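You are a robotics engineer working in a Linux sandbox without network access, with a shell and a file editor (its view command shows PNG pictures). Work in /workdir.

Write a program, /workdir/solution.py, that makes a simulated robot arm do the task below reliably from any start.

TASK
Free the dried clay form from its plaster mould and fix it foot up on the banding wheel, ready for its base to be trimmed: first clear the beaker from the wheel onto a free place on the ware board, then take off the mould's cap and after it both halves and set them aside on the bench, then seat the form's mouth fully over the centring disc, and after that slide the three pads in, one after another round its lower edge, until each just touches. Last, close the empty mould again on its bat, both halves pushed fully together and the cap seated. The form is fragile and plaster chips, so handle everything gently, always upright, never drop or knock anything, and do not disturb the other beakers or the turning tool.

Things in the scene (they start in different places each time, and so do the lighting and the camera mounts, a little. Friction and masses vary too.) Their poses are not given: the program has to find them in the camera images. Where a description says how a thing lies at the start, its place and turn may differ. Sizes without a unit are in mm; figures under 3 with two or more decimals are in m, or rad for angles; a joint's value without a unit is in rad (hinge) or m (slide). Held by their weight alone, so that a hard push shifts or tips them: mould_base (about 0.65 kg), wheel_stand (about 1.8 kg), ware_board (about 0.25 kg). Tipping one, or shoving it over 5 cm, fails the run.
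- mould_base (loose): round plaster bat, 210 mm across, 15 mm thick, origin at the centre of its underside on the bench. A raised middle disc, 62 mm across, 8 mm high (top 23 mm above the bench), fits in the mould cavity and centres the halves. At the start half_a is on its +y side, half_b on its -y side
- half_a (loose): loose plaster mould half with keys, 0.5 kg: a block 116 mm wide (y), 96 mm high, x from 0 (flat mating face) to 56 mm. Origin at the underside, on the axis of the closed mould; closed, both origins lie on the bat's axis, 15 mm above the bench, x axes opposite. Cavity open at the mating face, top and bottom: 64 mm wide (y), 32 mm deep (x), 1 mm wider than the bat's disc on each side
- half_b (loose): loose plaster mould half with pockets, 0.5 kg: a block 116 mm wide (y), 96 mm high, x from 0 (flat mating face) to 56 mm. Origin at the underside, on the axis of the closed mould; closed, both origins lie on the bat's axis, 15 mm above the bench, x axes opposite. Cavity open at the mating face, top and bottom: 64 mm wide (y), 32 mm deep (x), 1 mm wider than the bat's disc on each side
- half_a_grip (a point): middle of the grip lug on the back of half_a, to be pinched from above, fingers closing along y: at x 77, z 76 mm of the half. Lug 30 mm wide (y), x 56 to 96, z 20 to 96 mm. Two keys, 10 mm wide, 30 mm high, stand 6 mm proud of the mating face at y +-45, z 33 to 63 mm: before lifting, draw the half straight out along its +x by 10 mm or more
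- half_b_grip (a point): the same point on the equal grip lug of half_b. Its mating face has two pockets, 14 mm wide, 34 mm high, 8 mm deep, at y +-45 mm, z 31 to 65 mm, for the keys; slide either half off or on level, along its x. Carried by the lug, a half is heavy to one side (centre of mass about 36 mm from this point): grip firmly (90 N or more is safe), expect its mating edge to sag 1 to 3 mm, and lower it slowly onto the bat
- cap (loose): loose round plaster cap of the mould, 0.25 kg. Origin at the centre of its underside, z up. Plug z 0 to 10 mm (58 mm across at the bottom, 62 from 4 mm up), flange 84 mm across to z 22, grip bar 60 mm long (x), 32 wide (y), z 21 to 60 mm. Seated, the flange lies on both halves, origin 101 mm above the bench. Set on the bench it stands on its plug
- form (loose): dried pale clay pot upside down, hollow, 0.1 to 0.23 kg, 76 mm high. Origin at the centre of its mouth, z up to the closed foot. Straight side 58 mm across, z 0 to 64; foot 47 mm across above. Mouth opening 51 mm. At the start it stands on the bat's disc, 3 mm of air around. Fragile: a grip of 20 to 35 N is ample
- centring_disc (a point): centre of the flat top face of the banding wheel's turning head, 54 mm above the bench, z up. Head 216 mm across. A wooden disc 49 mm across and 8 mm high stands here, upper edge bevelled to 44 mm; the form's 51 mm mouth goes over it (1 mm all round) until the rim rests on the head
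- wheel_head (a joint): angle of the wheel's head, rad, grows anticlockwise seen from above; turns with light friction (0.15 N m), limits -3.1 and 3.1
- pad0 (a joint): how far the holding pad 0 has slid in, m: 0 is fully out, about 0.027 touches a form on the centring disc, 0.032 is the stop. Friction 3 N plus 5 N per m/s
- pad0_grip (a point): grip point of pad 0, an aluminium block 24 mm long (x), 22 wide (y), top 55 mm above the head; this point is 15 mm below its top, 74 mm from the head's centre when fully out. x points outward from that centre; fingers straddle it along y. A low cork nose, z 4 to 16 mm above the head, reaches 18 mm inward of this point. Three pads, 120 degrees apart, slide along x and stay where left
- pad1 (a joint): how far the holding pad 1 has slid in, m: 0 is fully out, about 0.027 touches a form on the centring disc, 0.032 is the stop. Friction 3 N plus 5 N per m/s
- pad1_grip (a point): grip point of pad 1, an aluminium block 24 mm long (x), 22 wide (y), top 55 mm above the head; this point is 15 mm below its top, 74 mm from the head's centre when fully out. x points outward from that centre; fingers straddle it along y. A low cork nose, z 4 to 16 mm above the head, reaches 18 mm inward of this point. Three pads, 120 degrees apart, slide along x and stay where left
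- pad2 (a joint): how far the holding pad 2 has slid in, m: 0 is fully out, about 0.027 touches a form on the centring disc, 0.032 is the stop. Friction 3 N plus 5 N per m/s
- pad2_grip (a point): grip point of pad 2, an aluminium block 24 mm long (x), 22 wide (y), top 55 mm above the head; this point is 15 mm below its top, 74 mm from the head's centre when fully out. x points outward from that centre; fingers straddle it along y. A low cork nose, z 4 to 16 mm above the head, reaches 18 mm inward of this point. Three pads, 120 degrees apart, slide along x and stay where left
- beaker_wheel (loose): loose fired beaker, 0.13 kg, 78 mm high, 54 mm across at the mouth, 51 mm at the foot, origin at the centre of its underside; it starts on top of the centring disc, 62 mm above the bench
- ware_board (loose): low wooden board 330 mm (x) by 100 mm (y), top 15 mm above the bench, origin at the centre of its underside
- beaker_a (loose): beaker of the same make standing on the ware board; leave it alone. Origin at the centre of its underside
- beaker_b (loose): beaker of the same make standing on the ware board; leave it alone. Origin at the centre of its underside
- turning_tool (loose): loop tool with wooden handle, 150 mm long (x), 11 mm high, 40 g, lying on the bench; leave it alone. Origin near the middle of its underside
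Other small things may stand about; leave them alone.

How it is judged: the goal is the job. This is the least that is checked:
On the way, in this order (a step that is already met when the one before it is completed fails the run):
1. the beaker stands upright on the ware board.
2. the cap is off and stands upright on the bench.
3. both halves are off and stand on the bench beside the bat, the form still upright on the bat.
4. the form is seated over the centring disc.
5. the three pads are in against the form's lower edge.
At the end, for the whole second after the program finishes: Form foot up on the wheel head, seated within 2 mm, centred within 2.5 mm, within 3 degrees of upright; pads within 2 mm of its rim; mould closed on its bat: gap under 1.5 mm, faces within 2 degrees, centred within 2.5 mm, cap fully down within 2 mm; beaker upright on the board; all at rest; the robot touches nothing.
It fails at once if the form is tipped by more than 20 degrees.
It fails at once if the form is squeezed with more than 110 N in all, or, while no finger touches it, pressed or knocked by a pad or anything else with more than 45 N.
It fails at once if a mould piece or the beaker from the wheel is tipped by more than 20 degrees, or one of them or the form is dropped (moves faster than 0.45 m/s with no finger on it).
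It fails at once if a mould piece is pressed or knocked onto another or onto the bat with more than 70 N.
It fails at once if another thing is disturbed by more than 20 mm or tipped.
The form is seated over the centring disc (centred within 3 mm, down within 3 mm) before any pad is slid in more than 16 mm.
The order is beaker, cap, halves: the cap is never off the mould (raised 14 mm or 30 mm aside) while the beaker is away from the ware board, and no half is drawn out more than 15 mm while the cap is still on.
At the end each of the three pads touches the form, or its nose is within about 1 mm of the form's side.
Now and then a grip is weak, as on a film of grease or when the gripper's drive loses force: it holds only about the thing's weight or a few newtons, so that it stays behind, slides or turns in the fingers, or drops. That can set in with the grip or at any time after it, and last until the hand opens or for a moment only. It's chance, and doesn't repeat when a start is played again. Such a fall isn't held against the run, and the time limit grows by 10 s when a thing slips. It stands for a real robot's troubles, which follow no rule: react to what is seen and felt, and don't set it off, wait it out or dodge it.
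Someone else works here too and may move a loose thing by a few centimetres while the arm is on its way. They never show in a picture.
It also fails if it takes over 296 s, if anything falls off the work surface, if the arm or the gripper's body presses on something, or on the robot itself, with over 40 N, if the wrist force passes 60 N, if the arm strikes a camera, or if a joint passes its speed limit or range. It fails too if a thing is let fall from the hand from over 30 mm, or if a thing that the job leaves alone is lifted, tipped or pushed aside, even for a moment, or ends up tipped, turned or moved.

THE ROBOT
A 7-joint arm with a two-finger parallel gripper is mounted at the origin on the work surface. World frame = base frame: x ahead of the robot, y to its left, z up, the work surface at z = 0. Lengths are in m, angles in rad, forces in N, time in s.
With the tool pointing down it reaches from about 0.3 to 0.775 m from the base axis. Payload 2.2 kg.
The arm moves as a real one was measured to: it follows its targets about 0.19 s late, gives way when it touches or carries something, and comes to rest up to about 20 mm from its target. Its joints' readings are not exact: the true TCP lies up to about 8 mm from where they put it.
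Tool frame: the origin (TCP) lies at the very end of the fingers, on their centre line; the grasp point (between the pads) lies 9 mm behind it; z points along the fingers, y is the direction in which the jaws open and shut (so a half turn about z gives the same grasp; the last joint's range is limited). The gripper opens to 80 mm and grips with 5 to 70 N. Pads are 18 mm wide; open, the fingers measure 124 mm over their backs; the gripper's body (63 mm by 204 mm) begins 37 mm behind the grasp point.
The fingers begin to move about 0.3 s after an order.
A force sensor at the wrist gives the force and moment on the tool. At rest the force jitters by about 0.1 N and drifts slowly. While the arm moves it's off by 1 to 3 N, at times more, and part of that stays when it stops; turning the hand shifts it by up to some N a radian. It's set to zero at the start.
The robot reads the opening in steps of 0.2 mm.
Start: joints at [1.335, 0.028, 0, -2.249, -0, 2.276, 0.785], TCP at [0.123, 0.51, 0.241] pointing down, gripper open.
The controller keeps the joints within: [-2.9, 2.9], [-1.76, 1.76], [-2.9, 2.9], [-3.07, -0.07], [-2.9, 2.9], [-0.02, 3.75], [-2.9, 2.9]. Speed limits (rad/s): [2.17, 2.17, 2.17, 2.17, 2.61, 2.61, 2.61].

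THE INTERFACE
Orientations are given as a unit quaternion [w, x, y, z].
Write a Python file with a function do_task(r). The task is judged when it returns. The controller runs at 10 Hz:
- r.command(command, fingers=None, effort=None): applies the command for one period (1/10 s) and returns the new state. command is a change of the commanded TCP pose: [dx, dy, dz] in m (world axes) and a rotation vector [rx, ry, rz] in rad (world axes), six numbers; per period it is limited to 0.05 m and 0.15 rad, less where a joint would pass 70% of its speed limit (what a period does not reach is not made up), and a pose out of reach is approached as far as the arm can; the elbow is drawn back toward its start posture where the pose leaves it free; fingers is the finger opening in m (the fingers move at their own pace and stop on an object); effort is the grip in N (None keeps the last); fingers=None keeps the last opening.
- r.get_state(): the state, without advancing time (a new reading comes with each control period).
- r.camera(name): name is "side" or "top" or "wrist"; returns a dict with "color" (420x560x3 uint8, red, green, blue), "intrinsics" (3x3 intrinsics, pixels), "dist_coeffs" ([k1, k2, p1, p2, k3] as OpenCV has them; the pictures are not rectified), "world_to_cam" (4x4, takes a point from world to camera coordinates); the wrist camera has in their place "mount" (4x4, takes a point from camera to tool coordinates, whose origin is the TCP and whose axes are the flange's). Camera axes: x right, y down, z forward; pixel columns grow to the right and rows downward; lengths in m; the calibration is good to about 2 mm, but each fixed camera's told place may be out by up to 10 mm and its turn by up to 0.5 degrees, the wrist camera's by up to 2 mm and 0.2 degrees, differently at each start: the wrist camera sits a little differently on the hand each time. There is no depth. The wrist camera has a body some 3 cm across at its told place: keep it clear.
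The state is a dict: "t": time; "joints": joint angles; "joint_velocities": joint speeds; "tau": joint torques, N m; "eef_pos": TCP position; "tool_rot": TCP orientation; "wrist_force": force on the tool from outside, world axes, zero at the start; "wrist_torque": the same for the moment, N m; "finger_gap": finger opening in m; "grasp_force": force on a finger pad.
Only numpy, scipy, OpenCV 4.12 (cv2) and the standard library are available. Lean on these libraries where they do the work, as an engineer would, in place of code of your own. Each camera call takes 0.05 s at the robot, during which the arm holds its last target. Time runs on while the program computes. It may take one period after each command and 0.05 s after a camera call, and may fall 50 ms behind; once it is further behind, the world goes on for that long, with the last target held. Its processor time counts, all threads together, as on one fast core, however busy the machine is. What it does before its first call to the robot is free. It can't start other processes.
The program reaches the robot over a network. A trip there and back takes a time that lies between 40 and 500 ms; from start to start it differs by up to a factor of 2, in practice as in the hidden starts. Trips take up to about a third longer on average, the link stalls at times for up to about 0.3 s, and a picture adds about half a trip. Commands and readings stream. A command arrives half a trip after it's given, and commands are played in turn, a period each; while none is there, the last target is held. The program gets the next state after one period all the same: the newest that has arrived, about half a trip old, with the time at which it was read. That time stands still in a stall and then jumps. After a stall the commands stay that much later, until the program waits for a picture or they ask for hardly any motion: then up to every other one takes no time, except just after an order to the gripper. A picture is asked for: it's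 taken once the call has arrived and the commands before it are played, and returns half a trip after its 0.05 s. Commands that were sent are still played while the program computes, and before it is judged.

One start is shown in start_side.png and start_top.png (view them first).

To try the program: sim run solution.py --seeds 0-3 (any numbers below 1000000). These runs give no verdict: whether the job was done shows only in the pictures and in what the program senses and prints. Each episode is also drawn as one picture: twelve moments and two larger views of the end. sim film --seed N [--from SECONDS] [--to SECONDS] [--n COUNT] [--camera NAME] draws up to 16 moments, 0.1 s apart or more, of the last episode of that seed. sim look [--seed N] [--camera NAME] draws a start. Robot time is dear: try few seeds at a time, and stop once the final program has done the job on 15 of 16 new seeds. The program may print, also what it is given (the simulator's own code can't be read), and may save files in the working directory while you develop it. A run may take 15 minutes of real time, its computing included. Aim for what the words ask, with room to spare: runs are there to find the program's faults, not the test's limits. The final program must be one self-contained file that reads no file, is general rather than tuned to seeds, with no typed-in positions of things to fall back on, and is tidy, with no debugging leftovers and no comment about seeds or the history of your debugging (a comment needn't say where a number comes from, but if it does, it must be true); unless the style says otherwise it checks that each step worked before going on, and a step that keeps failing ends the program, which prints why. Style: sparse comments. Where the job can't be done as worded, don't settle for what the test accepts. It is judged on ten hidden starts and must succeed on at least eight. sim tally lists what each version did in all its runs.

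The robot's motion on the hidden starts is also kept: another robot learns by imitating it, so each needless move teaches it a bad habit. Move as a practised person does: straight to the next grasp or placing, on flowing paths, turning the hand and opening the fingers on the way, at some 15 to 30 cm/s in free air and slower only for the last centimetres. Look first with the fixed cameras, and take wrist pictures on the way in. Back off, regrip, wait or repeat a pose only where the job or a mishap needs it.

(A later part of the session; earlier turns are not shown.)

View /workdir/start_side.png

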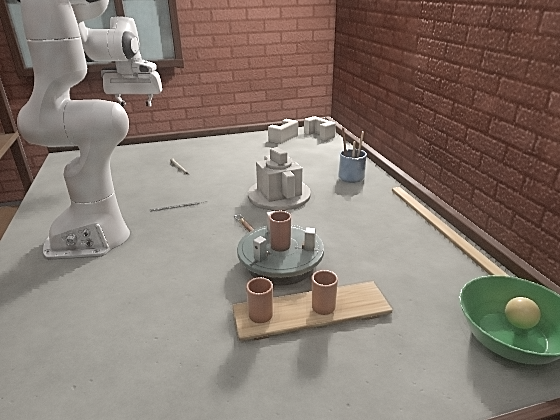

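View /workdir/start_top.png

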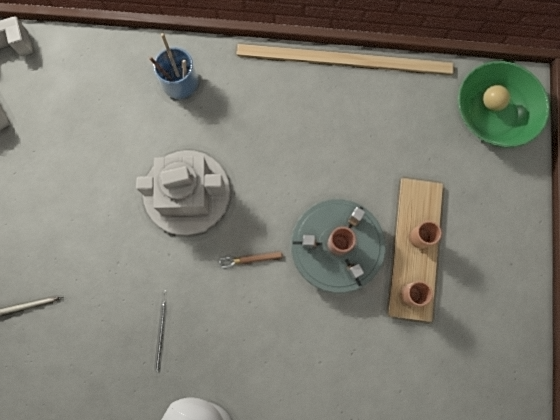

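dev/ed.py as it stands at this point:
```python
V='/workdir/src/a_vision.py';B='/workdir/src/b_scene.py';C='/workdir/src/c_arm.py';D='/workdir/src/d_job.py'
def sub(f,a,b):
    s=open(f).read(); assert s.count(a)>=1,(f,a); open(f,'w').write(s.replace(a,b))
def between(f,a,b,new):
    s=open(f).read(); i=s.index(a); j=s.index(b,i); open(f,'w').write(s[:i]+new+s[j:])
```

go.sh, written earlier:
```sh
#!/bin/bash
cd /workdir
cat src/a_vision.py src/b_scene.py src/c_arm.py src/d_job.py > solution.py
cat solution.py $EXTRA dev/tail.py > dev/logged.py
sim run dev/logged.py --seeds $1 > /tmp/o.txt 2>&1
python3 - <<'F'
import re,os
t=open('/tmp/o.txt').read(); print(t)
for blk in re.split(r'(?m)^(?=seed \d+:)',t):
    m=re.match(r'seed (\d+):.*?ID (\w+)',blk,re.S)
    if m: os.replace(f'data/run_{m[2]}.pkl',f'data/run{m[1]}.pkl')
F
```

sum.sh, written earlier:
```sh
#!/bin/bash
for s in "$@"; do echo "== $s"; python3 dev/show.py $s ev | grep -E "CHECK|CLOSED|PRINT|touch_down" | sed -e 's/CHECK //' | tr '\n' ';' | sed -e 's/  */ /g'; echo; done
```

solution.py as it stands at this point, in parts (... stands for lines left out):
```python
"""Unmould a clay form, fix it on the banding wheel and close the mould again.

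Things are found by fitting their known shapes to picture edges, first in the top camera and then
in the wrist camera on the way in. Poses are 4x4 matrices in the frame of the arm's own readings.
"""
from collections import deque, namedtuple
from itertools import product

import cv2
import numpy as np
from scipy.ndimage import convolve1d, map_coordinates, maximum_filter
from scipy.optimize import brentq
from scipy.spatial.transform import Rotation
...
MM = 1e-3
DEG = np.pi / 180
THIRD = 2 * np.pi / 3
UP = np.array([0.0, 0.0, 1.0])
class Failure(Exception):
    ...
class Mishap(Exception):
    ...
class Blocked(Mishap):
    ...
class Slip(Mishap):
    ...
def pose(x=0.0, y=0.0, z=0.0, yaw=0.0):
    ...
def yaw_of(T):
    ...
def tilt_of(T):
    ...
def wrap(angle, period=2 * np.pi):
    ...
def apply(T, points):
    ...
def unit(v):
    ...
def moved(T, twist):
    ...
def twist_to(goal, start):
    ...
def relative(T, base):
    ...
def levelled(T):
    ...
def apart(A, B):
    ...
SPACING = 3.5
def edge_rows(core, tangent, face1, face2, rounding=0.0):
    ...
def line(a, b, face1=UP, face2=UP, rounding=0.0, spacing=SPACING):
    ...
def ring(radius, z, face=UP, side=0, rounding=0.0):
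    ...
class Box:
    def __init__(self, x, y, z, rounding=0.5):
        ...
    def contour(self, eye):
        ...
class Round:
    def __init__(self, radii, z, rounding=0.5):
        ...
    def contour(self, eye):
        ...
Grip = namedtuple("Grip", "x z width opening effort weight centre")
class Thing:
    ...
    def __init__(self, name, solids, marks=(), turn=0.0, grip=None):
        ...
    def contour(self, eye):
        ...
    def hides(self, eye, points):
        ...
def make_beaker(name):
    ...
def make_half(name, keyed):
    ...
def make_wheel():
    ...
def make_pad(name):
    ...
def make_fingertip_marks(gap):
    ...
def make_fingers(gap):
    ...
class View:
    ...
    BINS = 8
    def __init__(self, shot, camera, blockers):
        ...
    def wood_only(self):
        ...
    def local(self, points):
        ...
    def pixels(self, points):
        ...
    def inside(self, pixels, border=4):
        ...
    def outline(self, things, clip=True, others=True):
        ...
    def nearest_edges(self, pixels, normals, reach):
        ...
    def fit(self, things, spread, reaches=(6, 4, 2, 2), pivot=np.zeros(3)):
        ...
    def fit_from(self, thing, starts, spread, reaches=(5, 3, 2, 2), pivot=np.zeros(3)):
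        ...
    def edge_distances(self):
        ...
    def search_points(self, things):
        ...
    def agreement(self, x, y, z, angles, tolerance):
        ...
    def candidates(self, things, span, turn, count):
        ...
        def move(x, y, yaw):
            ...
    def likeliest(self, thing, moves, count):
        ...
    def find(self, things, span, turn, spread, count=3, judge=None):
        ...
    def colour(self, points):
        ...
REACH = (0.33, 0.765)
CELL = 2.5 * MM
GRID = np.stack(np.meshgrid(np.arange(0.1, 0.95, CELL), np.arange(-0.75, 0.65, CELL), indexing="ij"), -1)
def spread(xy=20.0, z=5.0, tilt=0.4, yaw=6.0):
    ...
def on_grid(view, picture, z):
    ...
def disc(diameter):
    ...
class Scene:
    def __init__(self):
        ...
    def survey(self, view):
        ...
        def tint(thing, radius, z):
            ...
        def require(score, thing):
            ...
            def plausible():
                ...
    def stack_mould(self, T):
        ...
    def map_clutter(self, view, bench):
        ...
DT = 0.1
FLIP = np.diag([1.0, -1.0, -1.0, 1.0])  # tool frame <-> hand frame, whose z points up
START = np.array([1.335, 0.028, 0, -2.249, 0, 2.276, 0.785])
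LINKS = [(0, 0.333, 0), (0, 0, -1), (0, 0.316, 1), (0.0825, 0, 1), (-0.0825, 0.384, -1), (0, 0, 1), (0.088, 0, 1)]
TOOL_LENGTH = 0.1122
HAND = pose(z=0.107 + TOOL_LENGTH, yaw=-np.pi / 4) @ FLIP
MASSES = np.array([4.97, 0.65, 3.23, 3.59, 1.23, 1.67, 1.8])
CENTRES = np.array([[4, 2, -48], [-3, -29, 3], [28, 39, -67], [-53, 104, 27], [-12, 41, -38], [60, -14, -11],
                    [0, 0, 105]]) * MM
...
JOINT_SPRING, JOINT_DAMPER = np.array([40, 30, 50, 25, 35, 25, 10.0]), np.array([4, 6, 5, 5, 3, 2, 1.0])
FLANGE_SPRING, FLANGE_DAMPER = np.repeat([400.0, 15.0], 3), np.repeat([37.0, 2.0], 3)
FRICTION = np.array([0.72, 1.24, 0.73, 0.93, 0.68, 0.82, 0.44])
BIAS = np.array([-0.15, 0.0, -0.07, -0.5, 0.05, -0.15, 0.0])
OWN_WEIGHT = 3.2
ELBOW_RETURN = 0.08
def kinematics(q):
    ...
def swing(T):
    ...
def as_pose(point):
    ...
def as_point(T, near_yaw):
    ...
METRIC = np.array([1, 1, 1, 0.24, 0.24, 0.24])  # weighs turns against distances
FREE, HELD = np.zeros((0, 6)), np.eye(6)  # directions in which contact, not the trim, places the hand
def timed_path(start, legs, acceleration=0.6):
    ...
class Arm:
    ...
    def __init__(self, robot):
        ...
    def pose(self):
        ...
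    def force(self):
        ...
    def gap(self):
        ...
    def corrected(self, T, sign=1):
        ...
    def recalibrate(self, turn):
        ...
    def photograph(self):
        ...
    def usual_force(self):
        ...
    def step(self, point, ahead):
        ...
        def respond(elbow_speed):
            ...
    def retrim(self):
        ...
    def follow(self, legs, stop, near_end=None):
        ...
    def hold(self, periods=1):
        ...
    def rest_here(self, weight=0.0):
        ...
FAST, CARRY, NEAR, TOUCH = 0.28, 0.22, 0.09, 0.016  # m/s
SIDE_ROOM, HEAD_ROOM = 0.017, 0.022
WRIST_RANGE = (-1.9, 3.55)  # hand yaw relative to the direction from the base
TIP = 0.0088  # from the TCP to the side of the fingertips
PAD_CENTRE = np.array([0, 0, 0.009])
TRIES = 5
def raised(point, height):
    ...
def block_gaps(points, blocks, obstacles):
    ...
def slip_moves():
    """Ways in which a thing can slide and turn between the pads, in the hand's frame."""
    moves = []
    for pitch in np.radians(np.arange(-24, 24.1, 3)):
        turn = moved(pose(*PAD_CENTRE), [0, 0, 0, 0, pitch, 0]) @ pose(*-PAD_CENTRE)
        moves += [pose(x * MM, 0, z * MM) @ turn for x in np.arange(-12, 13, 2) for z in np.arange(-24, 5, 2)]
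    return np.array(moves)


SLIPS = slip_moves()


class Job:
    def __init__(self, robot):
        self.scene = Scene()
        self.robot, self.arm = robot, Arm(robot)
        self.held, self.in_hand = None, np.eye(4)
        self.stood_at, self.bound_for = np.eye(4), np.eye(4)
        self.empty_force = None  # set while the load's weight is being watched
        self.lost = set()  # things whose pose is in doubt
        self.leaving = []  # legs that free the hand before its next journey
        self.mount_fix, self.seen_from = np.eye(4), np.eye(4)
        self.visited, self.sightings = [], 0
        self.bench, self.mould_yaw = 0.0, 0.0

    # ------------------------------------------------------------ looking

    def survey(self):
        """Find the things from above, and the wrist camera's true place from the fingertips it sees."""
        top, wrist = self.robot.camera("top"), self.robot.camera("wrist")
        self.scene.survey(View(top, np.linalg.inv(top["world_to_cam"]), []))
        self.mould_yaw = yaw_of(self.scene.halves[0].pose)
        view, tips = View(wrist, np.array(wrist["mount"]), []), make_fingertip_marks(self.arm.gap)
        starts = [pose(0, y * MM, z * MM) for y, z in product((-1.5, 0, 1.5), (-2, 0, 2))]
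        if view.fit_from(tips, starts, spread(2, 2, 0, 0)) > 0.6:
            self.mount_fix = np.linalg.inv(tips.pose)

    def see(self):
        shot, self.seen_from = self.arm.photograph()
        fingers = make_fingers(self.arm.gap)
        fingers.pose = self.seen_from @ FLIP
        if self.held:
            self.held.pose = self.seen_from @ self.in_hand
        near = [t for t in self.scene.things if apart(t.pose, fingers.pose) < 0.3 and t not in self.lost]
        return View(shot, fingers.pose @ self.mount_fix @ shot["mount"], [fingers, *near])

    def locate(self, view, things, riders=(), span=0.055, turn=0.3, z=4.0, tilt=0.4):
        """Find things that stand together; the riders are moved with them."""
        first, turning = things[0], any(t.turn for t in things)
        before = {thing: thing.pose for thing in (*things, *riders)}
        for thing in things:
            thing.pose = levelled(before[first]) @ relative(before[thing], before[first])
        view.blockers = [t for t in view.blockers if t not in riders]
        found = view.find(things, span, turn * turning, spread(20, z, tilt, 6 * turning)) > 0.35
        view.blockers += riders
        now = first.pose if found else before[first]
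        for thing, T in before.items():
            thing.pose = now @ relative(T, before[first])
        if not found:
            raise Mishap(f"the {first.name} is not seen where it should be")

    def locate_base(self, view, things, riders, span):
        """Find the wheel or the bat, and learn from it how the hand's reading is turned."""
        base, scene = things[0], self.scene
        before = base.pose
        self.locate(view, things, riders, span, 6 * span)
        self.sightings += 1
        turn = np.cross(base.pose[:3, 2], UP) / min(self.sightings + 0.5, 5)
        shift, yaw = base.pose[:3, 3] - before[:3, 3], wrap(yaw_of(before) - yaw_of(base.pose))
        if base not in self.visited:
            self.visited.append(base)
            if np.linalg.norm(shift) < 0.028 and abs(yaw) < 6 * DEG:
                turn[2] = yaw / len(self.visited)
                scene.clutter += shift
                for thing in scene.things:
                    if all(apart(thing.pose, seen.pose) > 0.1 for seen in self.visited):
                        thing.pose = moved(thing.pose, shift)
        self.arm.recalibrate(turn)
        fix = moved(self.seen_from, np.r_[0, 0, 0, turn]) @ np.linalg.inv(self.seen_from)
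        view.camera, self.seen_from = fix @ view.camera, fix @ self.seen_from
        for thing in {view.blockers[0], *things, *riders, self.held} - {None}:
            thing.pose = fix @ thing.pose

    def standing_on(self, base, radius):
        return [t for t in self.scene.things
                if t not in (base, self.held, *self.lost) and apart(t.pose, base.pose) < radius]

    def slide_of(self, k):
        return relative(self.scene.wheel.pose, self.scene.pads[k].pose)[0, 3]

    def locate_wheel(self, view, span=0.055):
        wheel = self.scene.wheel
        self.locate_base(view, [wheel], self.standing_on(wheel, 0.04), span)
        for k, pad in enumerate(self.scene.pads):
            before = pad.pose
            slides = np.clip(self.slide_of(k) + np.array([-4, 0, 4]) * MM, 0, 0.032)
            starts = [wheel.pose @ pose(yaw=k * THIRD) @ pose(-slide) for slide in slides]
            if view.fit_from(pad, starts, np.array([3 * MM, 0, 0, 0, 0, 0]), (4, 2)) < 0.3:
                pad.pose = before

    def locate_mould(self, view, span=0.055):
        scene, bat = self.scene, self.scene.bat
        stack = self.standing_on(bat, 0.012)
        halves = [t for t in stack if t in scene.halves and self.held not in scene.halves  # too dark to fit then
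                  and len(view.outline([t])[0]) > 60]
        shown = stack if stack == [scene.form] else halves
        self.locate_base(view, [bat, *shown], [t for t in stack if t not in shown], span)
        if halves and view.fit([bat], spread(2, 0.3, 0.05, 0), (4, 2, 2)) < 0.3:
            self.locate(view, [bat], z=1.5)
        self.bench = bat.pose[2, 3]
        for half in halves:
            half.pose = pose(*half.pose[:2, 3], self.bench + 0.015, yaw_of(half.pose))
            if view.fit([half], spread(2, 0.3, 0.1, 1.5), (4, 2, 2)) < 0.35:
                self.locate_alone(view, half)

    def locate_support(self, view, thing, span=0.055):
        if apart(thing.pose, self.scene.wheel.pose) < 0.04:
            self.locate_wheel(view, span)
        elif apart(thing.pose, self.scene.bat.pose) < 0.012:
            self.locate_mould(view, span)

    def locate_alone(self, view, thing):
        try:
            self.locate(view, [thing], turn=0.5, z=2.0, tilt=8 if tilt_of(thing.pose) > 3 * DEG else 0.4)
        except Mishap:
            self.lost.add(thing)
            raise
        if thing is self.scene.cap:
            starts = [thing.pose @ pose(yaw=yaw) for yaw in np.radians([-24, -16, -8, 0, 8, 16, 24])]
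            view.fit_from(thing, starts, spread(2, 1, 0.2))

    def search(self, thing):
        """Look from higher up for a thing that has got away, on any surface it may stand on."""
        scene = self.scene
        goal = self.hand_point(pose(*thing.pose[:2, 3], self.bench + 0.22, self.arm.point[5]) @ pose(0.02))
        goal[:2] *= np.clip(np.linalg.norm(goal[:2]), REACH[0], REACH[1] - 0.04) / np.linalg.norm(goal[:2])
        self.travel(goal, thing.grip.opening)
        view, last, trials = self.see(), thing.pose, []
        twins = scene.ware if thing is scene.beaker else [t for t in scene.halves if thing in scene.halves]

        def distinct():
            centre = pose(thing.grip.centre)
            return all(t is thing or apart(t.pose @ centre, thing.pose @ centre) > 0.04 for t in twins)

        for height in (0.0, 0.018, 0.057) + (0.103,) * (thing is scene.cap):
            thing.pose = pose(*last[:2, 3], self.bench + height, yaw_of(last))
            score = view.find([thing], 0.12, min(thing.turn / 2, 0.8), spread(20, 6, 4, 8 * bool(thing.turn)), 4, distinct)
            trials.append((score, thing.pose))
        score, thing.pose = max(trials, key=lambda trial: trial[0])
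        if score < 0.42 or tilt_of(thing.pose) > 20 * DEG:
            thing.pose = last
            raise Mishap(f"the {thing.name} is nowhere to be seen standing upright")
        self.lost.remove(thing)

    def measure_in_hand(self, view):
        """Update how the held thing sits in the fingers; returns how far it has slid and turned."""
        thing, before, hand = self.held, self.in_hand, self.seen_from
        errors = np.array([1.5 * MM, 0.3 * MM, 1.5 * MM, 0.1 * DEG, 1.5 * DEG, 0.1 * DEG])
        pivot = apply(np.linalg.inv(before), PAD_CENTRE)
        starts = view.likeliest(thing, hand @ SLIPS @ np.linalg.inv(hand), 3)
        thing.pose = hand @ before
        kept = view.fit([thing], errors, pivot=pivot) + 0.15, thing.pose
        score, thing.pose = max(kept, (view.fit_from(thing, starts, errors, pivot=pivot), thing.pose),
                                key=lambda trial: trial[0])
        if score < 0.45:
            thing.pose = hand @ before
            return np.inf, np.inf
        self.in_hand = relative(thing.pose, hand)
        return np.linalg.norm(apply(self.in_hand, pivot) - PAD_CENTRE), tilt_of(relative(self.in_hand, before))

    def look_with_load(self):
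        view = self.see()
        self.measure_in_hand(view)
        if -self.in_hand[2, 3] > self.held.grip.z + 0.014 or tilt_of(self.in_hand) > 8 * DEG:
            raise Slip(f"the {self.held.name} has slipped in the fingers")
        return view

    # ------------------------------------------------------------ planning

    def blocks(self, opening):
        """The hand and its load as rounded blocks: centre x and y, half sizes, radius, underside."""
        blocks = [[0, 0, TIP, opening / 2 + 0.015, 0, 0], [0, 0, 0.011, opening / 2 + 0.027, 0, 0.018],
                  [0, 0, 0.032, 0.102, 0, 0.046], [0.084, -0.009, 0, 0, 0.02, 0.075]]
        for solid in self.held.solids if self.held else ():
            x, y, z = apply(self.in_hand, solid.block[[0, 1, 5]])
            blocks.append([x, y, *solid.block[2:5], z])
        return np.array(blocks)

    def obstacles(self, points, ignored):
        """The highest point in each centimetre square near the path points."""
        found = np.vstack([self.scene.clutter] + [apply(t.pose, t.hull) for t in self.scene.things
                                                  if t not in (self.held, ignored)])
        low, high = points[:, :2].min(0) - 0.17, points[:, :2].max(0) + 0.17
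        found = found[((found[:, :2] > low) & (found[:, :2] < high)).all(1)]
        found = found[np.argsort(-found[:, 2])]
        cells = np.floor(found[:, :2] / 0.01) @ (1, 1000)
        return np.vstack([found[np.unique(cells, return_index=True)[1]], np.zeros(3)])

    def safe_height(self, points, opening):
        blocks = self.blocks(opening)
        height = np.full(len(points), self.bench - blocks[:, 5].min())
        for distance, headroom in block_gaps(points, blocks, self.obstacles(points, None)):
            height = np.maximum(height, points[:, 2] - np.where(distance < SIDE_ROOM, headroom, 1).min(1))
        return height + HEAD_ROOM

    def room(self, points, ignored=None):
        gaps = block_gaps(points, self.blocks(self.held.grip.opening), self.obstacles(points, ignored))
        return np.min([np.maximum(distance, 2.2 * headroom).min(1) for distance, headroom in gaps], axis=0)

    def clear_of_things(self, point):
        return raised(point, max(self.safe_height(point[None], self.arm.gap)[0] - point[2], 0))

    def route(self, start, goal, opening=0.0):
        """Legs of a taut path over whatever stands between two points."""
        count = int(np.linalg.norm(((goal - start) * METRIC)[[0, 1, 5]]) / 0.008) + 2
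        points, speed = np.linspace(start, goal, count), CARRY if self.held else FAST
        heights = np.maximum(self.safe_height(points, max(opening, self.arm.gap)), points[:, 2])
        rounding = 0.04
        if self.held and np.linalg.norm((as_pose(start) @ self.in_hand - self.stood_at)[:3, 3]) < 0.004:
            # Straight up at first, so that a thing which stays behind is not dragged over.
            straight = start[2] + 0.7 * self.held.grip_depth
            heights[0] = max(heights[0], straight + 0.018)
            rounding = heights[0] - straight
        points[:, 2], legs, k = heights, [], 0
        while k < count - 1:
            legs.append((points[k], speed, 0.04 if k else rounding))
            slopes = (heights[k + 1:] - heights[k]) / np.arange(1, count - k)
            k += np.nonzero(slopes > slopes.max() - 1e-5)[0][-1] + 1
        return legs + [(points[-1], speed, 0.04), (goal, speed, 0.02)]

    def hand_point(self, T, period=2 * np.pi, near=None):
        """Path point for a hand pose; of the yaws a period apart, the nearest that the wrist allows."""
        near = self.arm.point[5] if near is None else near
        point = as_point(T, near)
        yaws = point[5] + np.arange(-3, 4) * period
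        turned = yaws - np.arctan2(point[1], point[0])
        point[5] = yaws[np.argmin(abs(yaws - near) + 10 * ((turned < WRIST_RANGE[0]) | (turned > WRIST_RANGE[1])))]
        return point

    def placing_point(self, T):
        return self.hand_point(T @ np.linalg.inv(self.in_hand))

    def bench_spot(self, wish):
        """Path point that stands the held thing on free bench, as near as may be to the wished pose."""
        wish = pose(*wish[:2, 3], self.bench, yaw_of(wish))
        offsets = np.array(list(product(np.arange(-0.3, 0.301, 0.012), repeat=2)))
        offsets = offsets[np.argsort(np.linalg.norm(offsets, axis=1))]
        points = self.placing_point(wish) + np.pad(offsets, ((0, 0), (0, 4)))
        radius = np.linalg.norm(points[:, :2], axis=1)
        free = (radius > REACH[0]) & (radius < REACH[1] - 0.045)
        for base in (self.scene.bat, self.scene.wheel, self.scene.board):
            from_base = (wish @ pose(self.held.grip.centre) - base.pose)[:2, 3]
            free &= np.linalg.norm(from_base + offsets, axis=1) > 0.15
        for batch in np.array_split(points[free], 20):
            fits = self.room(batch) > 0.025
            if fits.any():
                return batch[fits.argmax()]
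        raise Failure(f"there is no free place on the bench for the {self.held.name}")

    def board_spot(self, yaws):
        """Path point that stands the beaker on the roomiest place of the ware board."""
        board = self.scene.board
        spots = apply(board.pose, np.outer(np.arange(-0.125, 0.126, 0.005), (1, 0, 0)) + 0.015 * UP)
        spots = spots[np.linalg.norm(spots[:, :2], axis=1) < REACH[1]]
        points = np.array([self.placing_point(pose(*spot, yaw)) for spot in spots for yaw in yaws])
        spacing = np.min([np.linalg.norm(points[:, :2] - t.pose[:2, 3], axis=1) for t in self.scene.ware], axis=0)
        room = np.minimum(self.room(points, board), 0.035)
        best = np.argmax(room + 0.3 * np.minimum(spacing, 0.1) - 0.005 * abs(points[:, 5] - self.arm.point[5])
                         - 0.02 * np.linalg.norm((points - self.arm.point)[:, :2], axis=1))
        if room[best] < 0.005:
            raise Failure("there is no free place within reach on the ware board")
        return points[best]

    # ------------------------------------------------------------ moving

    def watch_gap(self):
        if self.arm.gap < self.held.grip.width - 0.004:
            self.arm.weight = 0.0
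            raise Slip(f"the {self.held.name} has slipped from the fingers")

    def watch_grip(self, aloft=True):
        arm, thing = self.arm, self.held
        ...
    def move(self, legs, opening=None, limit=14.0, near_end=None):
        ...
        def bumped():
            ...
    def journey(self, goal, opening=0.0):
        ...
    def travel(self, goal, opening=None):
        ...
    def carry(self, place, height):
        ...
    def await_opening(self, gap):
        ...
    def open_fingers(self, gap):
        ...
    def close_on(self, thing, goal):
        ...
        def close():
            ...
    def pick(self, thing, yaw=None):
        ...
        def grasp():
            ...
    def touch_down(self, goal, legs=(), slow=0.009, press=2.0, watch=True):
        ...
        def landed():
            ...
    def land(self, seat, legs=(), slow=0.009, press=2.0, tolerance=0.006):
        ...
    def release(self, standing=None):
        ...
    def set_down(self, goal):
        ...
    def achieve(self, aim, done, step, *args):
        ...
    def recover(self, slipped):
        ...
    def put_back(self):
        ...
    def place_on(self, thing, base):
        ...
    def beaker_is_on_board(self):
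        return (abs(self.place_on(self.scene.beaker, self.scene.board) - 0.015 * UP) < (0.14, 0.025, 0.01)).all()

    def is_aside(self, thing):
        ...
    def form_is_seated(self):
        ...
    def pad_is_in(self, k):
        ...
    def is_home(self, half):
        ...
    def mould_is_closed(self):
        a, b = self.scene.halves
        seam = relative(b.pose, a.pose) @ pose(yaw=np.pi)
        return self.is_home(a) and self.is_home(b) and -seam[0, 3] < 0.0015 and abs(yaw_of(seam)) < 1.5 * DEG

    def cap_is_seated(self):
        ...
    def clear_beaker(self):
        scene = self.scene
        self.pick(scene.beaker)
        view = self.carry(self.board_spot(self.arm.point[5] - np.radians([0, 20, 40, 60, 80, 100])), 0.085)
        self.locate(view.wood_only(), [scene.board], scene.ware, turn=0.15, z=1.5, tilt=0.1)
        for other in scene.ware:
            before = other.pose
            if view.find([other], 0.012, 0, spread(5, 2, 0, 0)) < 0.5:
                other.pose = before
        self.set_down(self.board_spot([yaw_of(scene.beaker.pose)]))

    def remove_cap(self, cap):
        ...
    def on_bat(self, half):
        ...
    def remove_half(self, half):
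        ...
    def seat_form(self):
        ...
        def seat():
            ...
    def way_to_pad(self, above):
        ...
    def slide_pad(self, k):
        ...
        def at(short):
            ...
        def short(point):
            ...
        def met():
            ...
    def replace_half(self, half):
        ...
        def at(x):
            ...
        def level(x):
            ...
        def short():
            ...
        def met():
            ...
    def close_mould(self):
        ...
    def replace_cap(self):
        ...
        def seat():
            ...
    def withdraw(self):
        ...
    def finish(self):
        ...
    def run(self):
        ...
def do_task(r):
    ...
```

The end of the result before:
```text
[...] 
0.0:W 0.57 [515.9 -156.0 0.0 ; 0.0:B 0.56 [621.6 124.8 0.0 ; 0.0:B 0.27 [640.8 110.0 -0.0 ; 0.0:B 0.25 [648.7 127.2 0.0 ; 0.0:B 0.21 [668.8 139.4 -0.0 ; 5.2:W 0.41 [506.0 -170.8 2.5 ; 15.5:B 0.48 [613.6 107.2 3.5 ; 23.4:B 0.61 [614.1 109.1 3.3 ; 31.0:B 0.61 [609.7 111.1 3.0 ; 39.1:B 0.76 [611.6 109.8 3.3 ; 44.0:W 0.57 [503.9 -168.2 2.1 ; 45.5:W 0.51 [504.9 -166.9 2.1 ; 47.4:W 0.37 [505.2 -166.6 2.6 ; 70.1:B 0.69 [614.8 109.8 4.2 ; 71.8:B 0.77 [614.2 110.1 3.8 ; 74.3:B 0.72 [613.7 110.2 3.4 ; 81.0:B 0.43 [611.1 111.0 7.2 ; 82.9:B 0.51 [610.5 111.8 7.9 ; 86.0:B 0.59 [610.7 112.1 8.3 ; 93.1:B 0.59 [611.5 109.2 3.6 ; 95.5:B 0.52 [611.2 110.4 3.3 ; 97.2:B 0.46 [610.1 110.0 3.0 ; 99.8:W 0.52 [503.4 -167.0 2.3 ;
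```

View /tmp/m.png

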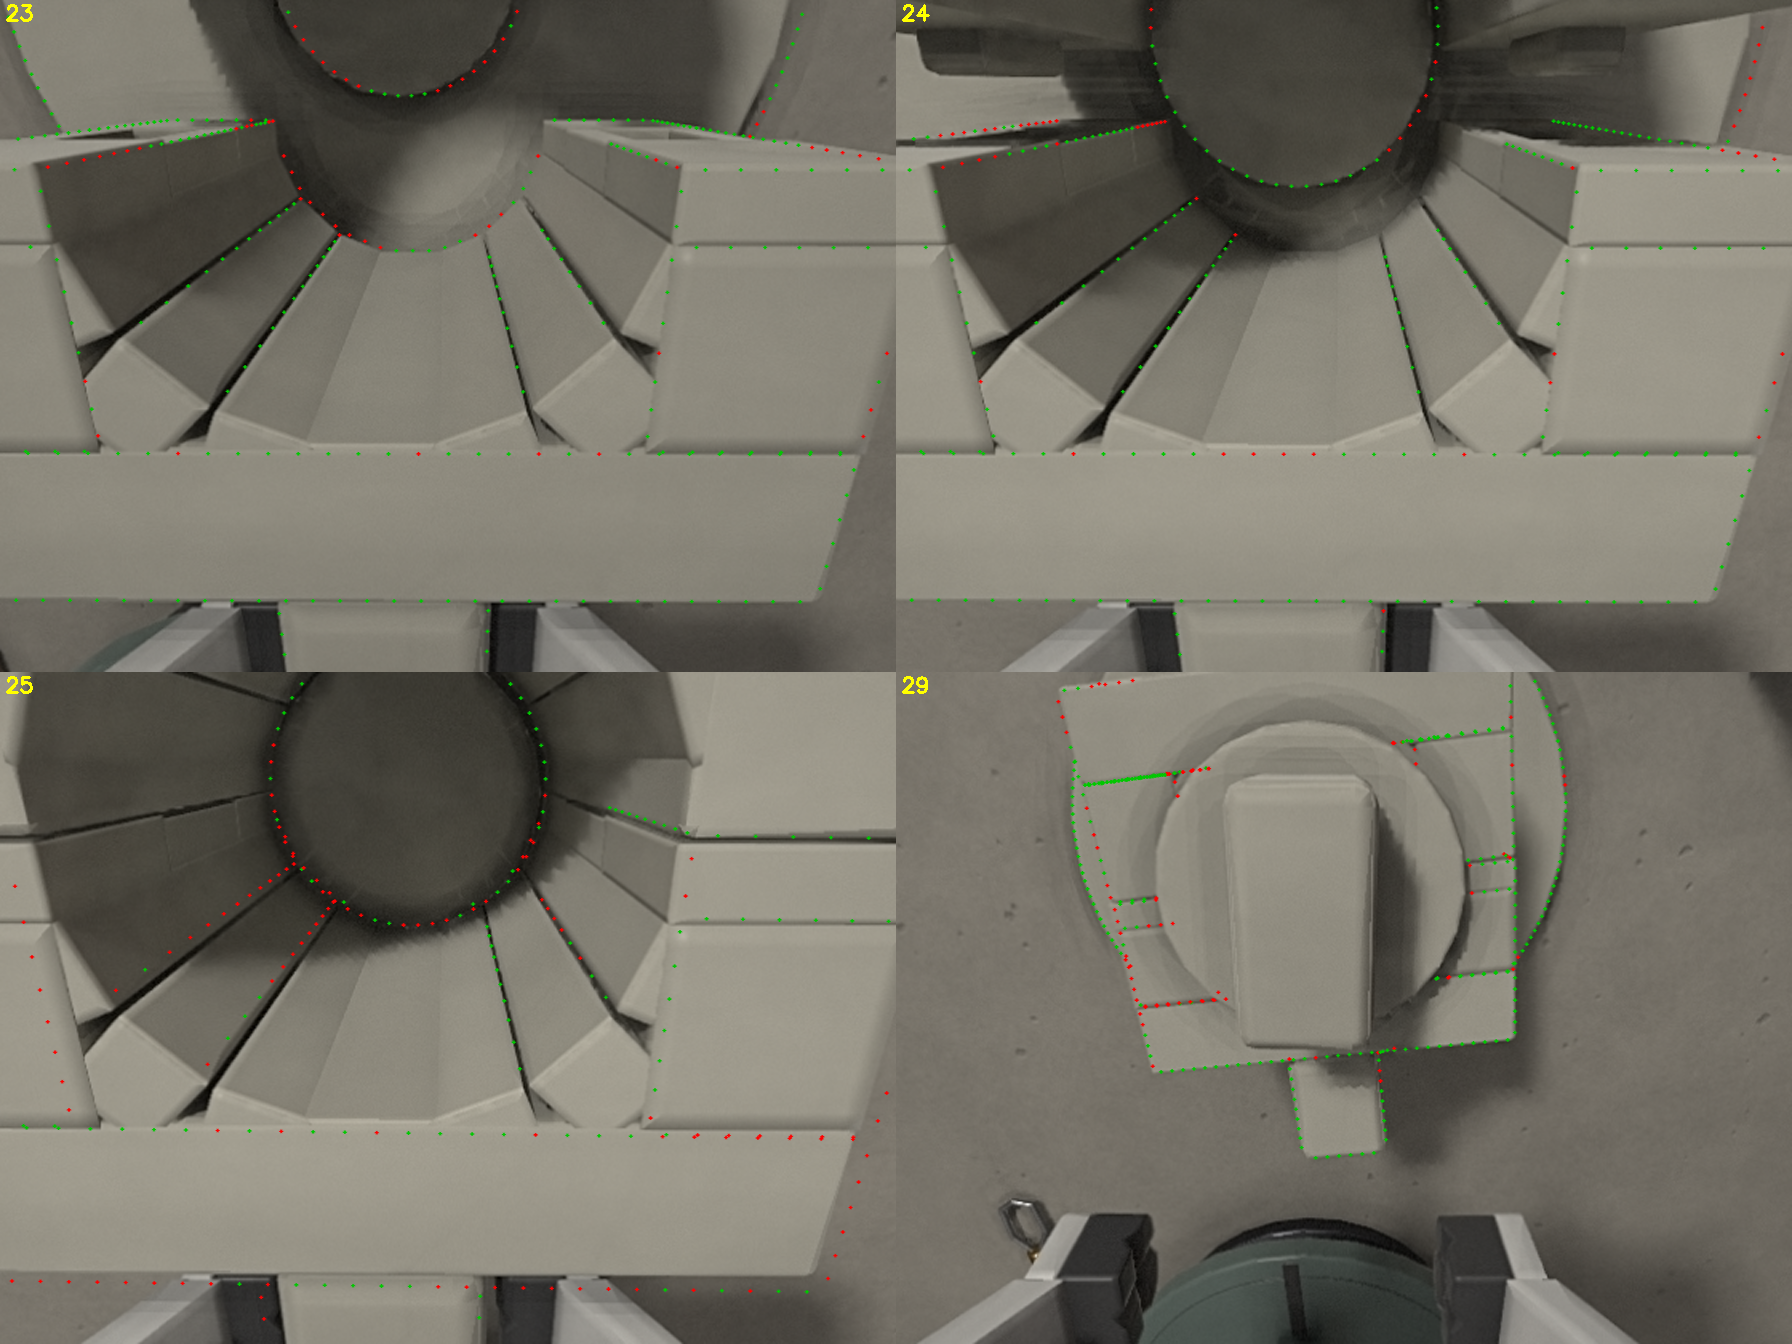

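```bash
cd /workdir && python3 - <<'E'
import sys; sys.path.insert(0,'dev')
from ed import *
between(D,'    def locate(self','    def standing_on(','''    def locate(self, view, things, riders=(), span=0.055, turn=0.3, z=4.0, tilt=0.4):
        """Find things that stand together; the riders are moved with them."""
        first, turning = things[0], any(t.turn for t in things)
        before = {thing: thing.pose for thing in (*things, *riders)}

        def place_all(T):
            for thing in before:
                thing.pose = T @ relative(before[thing], before[first])

        place_all(levelled(first.pose))
        view.blockers = [t for t in view.blockers if t not in riders]
        view.find(things, span, turn * turning, spread(20, z, tilt, 6 * turning))
        view.blockers += riders
        place_all(first.pose)
        found = view.fit(things, spread(2, z / 2, tilt / 2, turning), (2, 2)) > 0.35
        place_all(first.pose if found else before[first])
        if not found:
            raise Mishap(f"the {first.name} is not seen where it should be")

    def locate_base(self, view, things, riders, span):
        """Find the wheel or the bat, and learn from it how the hand's reading is turned."""
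        base, scene, sightings = things[0], self.scene, self.sightings
        before, (z, tilt) = base.pose, (4.0, 0.4) if sightings[base] < 2 else (0.1, 0.2)
        self.locate(view, things, riders, span, 6 * span, z, tilt)
        sightings[base] += 1
        turn = np.cross(base.pose[:3, 2], UP) / min(sum(sightings.values()) + 0.5, 5)
        shift, yaw = base.pose[:3, 3] - before[:3, 3], wrap(yaw_of(before) - yaw_of(base.pose))
        if sightings[base] == 1 and np.linalg.norm(shift) < 0.028 and abs(yaw) < 6 * DEG:
            turn[2] = yaw / len(sightings)
            scene.clutter += shift
            for thing in scene.things:
                if all(apart(thing.pose, seen.pose) > 0.1 for seen in sightings):
                    thing.pose = moved(thing.pose, shift)
        self.arm.recalibrate(turn)
        fix = moved(self.seen_from, np.r_[0, 0, 0, turn]) @ np.linalg.inv(self.seen_from)
        view.camera, self.seen_from = fix @ view.camera, fix @ self.seen_from
        for thing in {view.blockers[0], *things, *riders, self.held} - {None}:
            thing.pose = fix @ thing.pose

''')
sub(D,"        self.visited, self.sightings = [], 0\n","        self.sightings = Counter()\n")
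sub(V,"from collections import deque","from collections import Counter, deque")
sub(D,"view.fit([bat], spread(2, 0.3, 0.05, 0), (4, 2, 2))","view.fit([bat], spread(2, 0.1, 0.05, 0), (4, 2, 2))")
sub(D,"abs(yaw_of(seam)) < 1.5 * DEG","abs(yaw_of(seam)) < 2 * DEG")
sub(D,"(0.14, 0.025, 0.01)","(0.14, 0.028, 0.01)")
between(D,'    def board_spot(','    # ------------------------------------------------------------ moving','''    def board_spot(self, yaws):
        """Path point that stands the beaker on the best free place of the ware board."""
        board = self.scene.board
        local = np.array(list(product(np.arange(-128, 129, 4), (-18, -9, 0, 9, 18), [15]))) * MM
        spots = apply(board.pose, local)
        spacing = np.min([np.linalg.norm(spots[:, :2] - t.pose[:2, 3], axis=1) for t in self.scene.ware], axis=0)
        stretch = np.maximum(np.linalg.norm(spots[:, :2], axis=1) - REACH[1], 0)
        merit = (np.minimum(spacing, 0.1) - 0.2 * abs(local[:, 1]) - 100 * stretch ** 2
                 - 0.05 * np.linalg.norm(spots[:, :2] - self.arm.point[:2], axis=1))
        best = np.argsort(-merit)[:8]
        points = np.array([self.placing_point(pose(*spot, yaw)) for spot in spots[best] for yaw in yaws])
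        room = np.minimum(self.room(points, board), 0.025)
        k = np.argmax(room + np.repeat(merit[best], len(yaws)) - 0.005 * abs(points[:, 5] - self.arm.point[5]))
        if room[k] < 0.003:
            raise Failure("there is no free place within reach on the ware board")
        return points[k]

''')
sub(D,'''turn=0.15, z=1.5, tilt=0.1)
        for other in scene.ware:
            before = other.pose
            if view.find([other], 0.012, 0, spread(5, 2, 0, 0)) < 0.5:
                other.pose = before
''','''turn=0.15, z=0.05, tilt=0.05)
        for other in scene.ware:
            before = other.pose
            if len(view.outline([other])[0]) > 80 and view.find([other], 0.03, 0, spread(5, 2, 0, 0)) < 0.55:
                other.pose = before
''')
E
dev/go.sh 14,5,6 | grep -v drawn; dev/sum.sh 14 5 6; python3 dev/show.py 14 ev 5 14;  python3 dev/show.py 14 p 0 24
```

View /tmp/p.png

```text
seed 14: ran (98.47 s, 3.51 s of it while the program computed)
  peaks (forces smoothed over 0.04 s; joint_speed as a share of its limit): {'wrist_N': 6.51, 'joint_speed': 0.4}
  printed:
    job time 94.3
    FINAL gap -0.4 lat 1.3 ang 1.3 off a 1.0 b 1.9 cap dz 0.1
    AUDIT form off 1.2 dz 0.3 tilt 0.5 pad gaps [0.8, -0.7, -0.4]
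    ID cb1885
seed 5: ran (105.39 s, 3.82 s of it while the program computed)
  peaks (forces smoothed over 0.04 s; joint_speed as a share of its limit): {'wrist_N': 7.68, 'joint_speed': 0.39}
  printed:
    68.0 the half a has slipped in the fingers
    job time 101.1
    FINAL gap 0.1 lat -0.0 ang 0.5 off a 0.9 b 0.7 cap dz -0.2
    AUDIT form off 1.3 dz 0.1 tilt 0.3 pad gaps [-0.0, -0.3, -3.9]
    ID 66f49e
seed 6: ran (101.97 s, 3.54 s of it while the program computed)
  peaks (forces smoothed over 0.04 s; joint_speed as a share of its limit): {'wrist_N': 9.74, 'joint_speed': 0.43}
  printed:
    job time 97.4
    FINAL gap -0.8 lat 0.7 ang 0.7 off a 0.6 b 1.5 cap dz 0.5
    AUDIT form off 1.2 dz 0.4 tilt 0.2 pad gaps [0.1, -0.4, 0.2]
    ID 652ce5
3 run

== 14
11.6 touch_down -> 2.3 mm;12.3 beaker_is_on_board beaker [89.1 17.5 18.1] tilt 0.4;21.0 touch_down -> -3.4 mm;21.7 is_aside cap [130.5 167.3 -1.3] tilt 0.2;28.2 touch_down -> 0.2 mm;28.9 is_aside half a [127.1 4.8 1.6] tilt 0.1;36.2 touch_down -> 1.6 mm;36.9 is_aside half b [-128.4 -92.6 1.4] tilt 0.3;47.7 touch_down -> 1.4 mm;48.3 form_is_seated form [ 0.4 0.2 55.4] tilt 0.4;52.0 pad 0 from 0.0: short -0.2 lat 0.3 z 1.0;56.2 pad 2 from 4.1: short 0.1 lat -0.1 z -0.1;60.1 pad 1 from 0.0: short 1.7 lat 0.8 z -1.0;68.5 touch_down -> 1.0 mm;79.4 touch_down -> 0.8 mm;83.1 CLOSED? gap -0.0 lat 0.8 ang 0.6 a [ 0.3 -0.4 15. ] b [ 0.3 0.4 15.3];83.1 CLOSED? gap -0.0 lat 0.8 ang 0.6 a [ 0.3 -0.4 15. ] b [ 0.3 0.4 15.3];91.8 touch_down -> 0.1 mm;92.5 cap_is_seated cap [-1.000e-01 -3.000e-01 1.011e+02] tilt 0.2;92.5 CLOSED? gap -0.6 lat 0.2 ang 0.7 a [ 1. -0.2 15.2] b [ 1.6 0. 15. ];92.5 cap_is_seated cap [-1.000e-01 -3.000e-01 1.011e+02] tilt 0.2;94.3 CLOSED? gap -0.4 lat 1.3 ang 1.3 a [ 1. -0.1 15. ] b [ 1.4 1.2 15. ];94.3 cap_is_seated cap [0.000e+00 1.000e-01 1.011e+02] tilt 0.1;
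== 5
11.8 touch_down -> 3.5 mm;12.4 beaker_is_on_board beaker [-22.4 -1.1 19.1] tilt 0.1;20.9 touch_down -> -2.4 mm;21.5 is_aside cap [111.8 172.7 -1.2] tilt 0.3;28.3 touch_down -> -0.1 mm;28.9 is_aside half a [137.1 0.3 1.2] tilt 0.3;36.1 touch_down -> 0.5 mm;36.7 is_aside half b [-122.1 -111.9 1.1] tilt 0.7;47.4 touch_down -> 1.3 mm;48.0 form_is_seated form [ 0.5 0.2 55.3] tilt 0.3;51.5 pad 0 from 2.8: short -0.5 lat 0.0 z -0.9;55.8 pad 2 from 3.9: short 0.4 lat -0.5 z -0.1;59.9 pad 1 from 0.7: short 1.2 lat 1.0 z -0.7;67.8 touch_down -> 12.7 mm;68.0 PRINT the half a has slipped in the fingers;69.5 touch_down -> 11.1 mm;71.1 touch_down -> 1.7 mm;86.3 touch_down -> 0.3 mm;89.7 CLOSED? gap -0.0 lat -0.2 ang 0.6 a [ 0.7 0. 15. ] b [ 0.7 -0.2 15.3];89.7 CLOSED? gap -0.0 lat -0.2 ang 0.6 a [ 0.7 0. 15. ] b [ 0.7 -0.2 15.3];98.6 touch_down -> -0.6 mm;99.4 cap_is_seated cap [ 0.5 -0.6 100.8] tilt 0.2;99.4 CLOSED? gap 0.2 lat 0.0 ang 0.5 a [ 0.9 -0.2 15.1] b [ 0.8 -0.2 15.3];99.4 cap_is_seated cap [ 0.5 -0.6 100.8] tilt 0.2;101.1 CLOSED? gap 0.1 lat -0.0 ang 0.5 a [ 0.9 -0.1 15. ] b [ 0.7 -0.1 15. ];101.1 cap_is_seated cap [ 0.5 -0.4 100.8] tilt 0.3;
== 6
11.8 touch_down -> 3.4 mm;12.6 beaker_is_on_board beaker [128. -18.9 17.8] tilt 0.3;22.0 touch_down -> -1.0 mm;22.8 is_aside cap [126.4 148.7 0.2] tilt 0.5;29.6 touch_down -> 0.9 mm;30.3 is_aside half a [136.4 0.6 1.1] tilt 0.2;37.5 touch_down -> 0.2 mm;38.2 is_aside half b [-134.5 -1.2 0.4] tilt 0.5;49.1 touch_down -> 2.2 mm;50.0 form_is_seated form [ 0.2 0.3 56.1] tilt 0.4;53.7 pad 0 from 0.9: short -0.3 lat 0.5 z -0.4;57.9 pad 2 from 4.1: short 0.3 lat -0.1 z -0.3;62.1 pad 1 from -0.8: short 0.4 lat 1.0 z -1.4;71.3 touch_down -> 0.7 mm;82.0 touch_down -> 1.1 mm;85.8 CLOSED? gap -0.0 lat -0.4 ang 0.5 a [ 0.6 0.5 15. ] b [ 0.6 0.1 15.4];85.8 CLOSED? gap -0.0 lat -0.4 ang 0.5 a [ 0.6 0.5 15. ] b [ 0.6 0.1 15.4];94.8 touch_down -> 0.7 mm;95.6 cap_is_seated cap [ 0.2 -0.2 101.4] tilt 0.2;95.6 CLOSED? gap -0.5 lat 0.5 ang 0.7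 a [ 0.8 -0. 15.1] b [ 1.3 0.5 15. ];95.6 cap_is_seated cap [ 0.2 -0.2 101.4] tilt 0.2;97.4 CLOSED? gap -0.8 lat 0.7 ang 0.7 a [ 0.6 -0. 15. ] b [ 1.4 0.7 15. ];97.4 cap_is_seated cap [ 1.000e-01 -0.000e+00 1.014e+02] tilt 0.5;
5.3 VIEW 2 v=[1. 2. 1. 2. 3. 6.]
5.3   find wheel 0.54 [562.6 -176.9 3.0 | -0.59 -0.04 18.2] d=[0.0 -17.7 3.0 | -0.59 -0.04 1.2]
5.3   fit wheel 0.74 [562.6 -176.9 3.0 | -0.66 -0.04 18.2] d=[-0.0 -0.1 -0.0 | -0.07 0.00 0.0]
5.3   misread [ 0.42  0.15 -1.16]
5.3   find beaker 0.72 [561.1 -176.8 63.7 | 0.02 -0.10 0.0] d=[-1.4 -2.2 -1.1 | 0.02 -0.10 0.0]
5.3   fit beaker 0.72 [561.1 -176.8 63.6 | 0.03 -0.12 0.0] d=[0.0 -0.1 -0.1 | 0.01 -0.02 0.0]
7.0 pick -> [0.1 0.0 -54.5 | 0.00 0.00 0.0] gap 53.1
9.9 VIEW 3 v=[  7.   0.  -2. -10.   3.   2.]
9.9   fit beaker 0.76 [640.7 -436.3 104.4 | 0.22 -0.25 55.4] d=[0.9 1.5 1.8 | 0.11 -0.08 0.0]
9.9   fit_from beaker 0.78 [640.8 -436.1 105.4 | -0.08 -0.03 55.4] d=[0.1 0.2 1.0 | -0.30 0.22 -0.0]
9.9 measure_in_hand -> [1.9 0.1 -52.6 | 0.00 -0.14 0.0] gap 53.1
9.9   find ware b 0.52 [550.5 -453.6 3.0 | -0.00 -0.00 -1.4] d=[-1.2 0.7 0.0 | -0.00 -0.00 -0.4]
9.9   fit ware b 0.52 [550.5 -453.6 3.0 | -0.00 -0.01 -1.5] d=[-0.0 -0.0 0.0 | -0.00 -0.00 -0.0]
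11.6 touch_down -> 2.3 mm
12.3 VIEW 4 v=[-0. -1. -0.  1. -1. -2.]
12.3   fit_from beaker 0.70 [640.1 -438.4 21.1 | -0.25 0.29 55.4] d=[0.4 0.2 0.8 | -0.25 0.29 0.0]
12.3 CHECK beaker_is_on_board beaker [89.1 17.5 18.1] tilt 0.4
```

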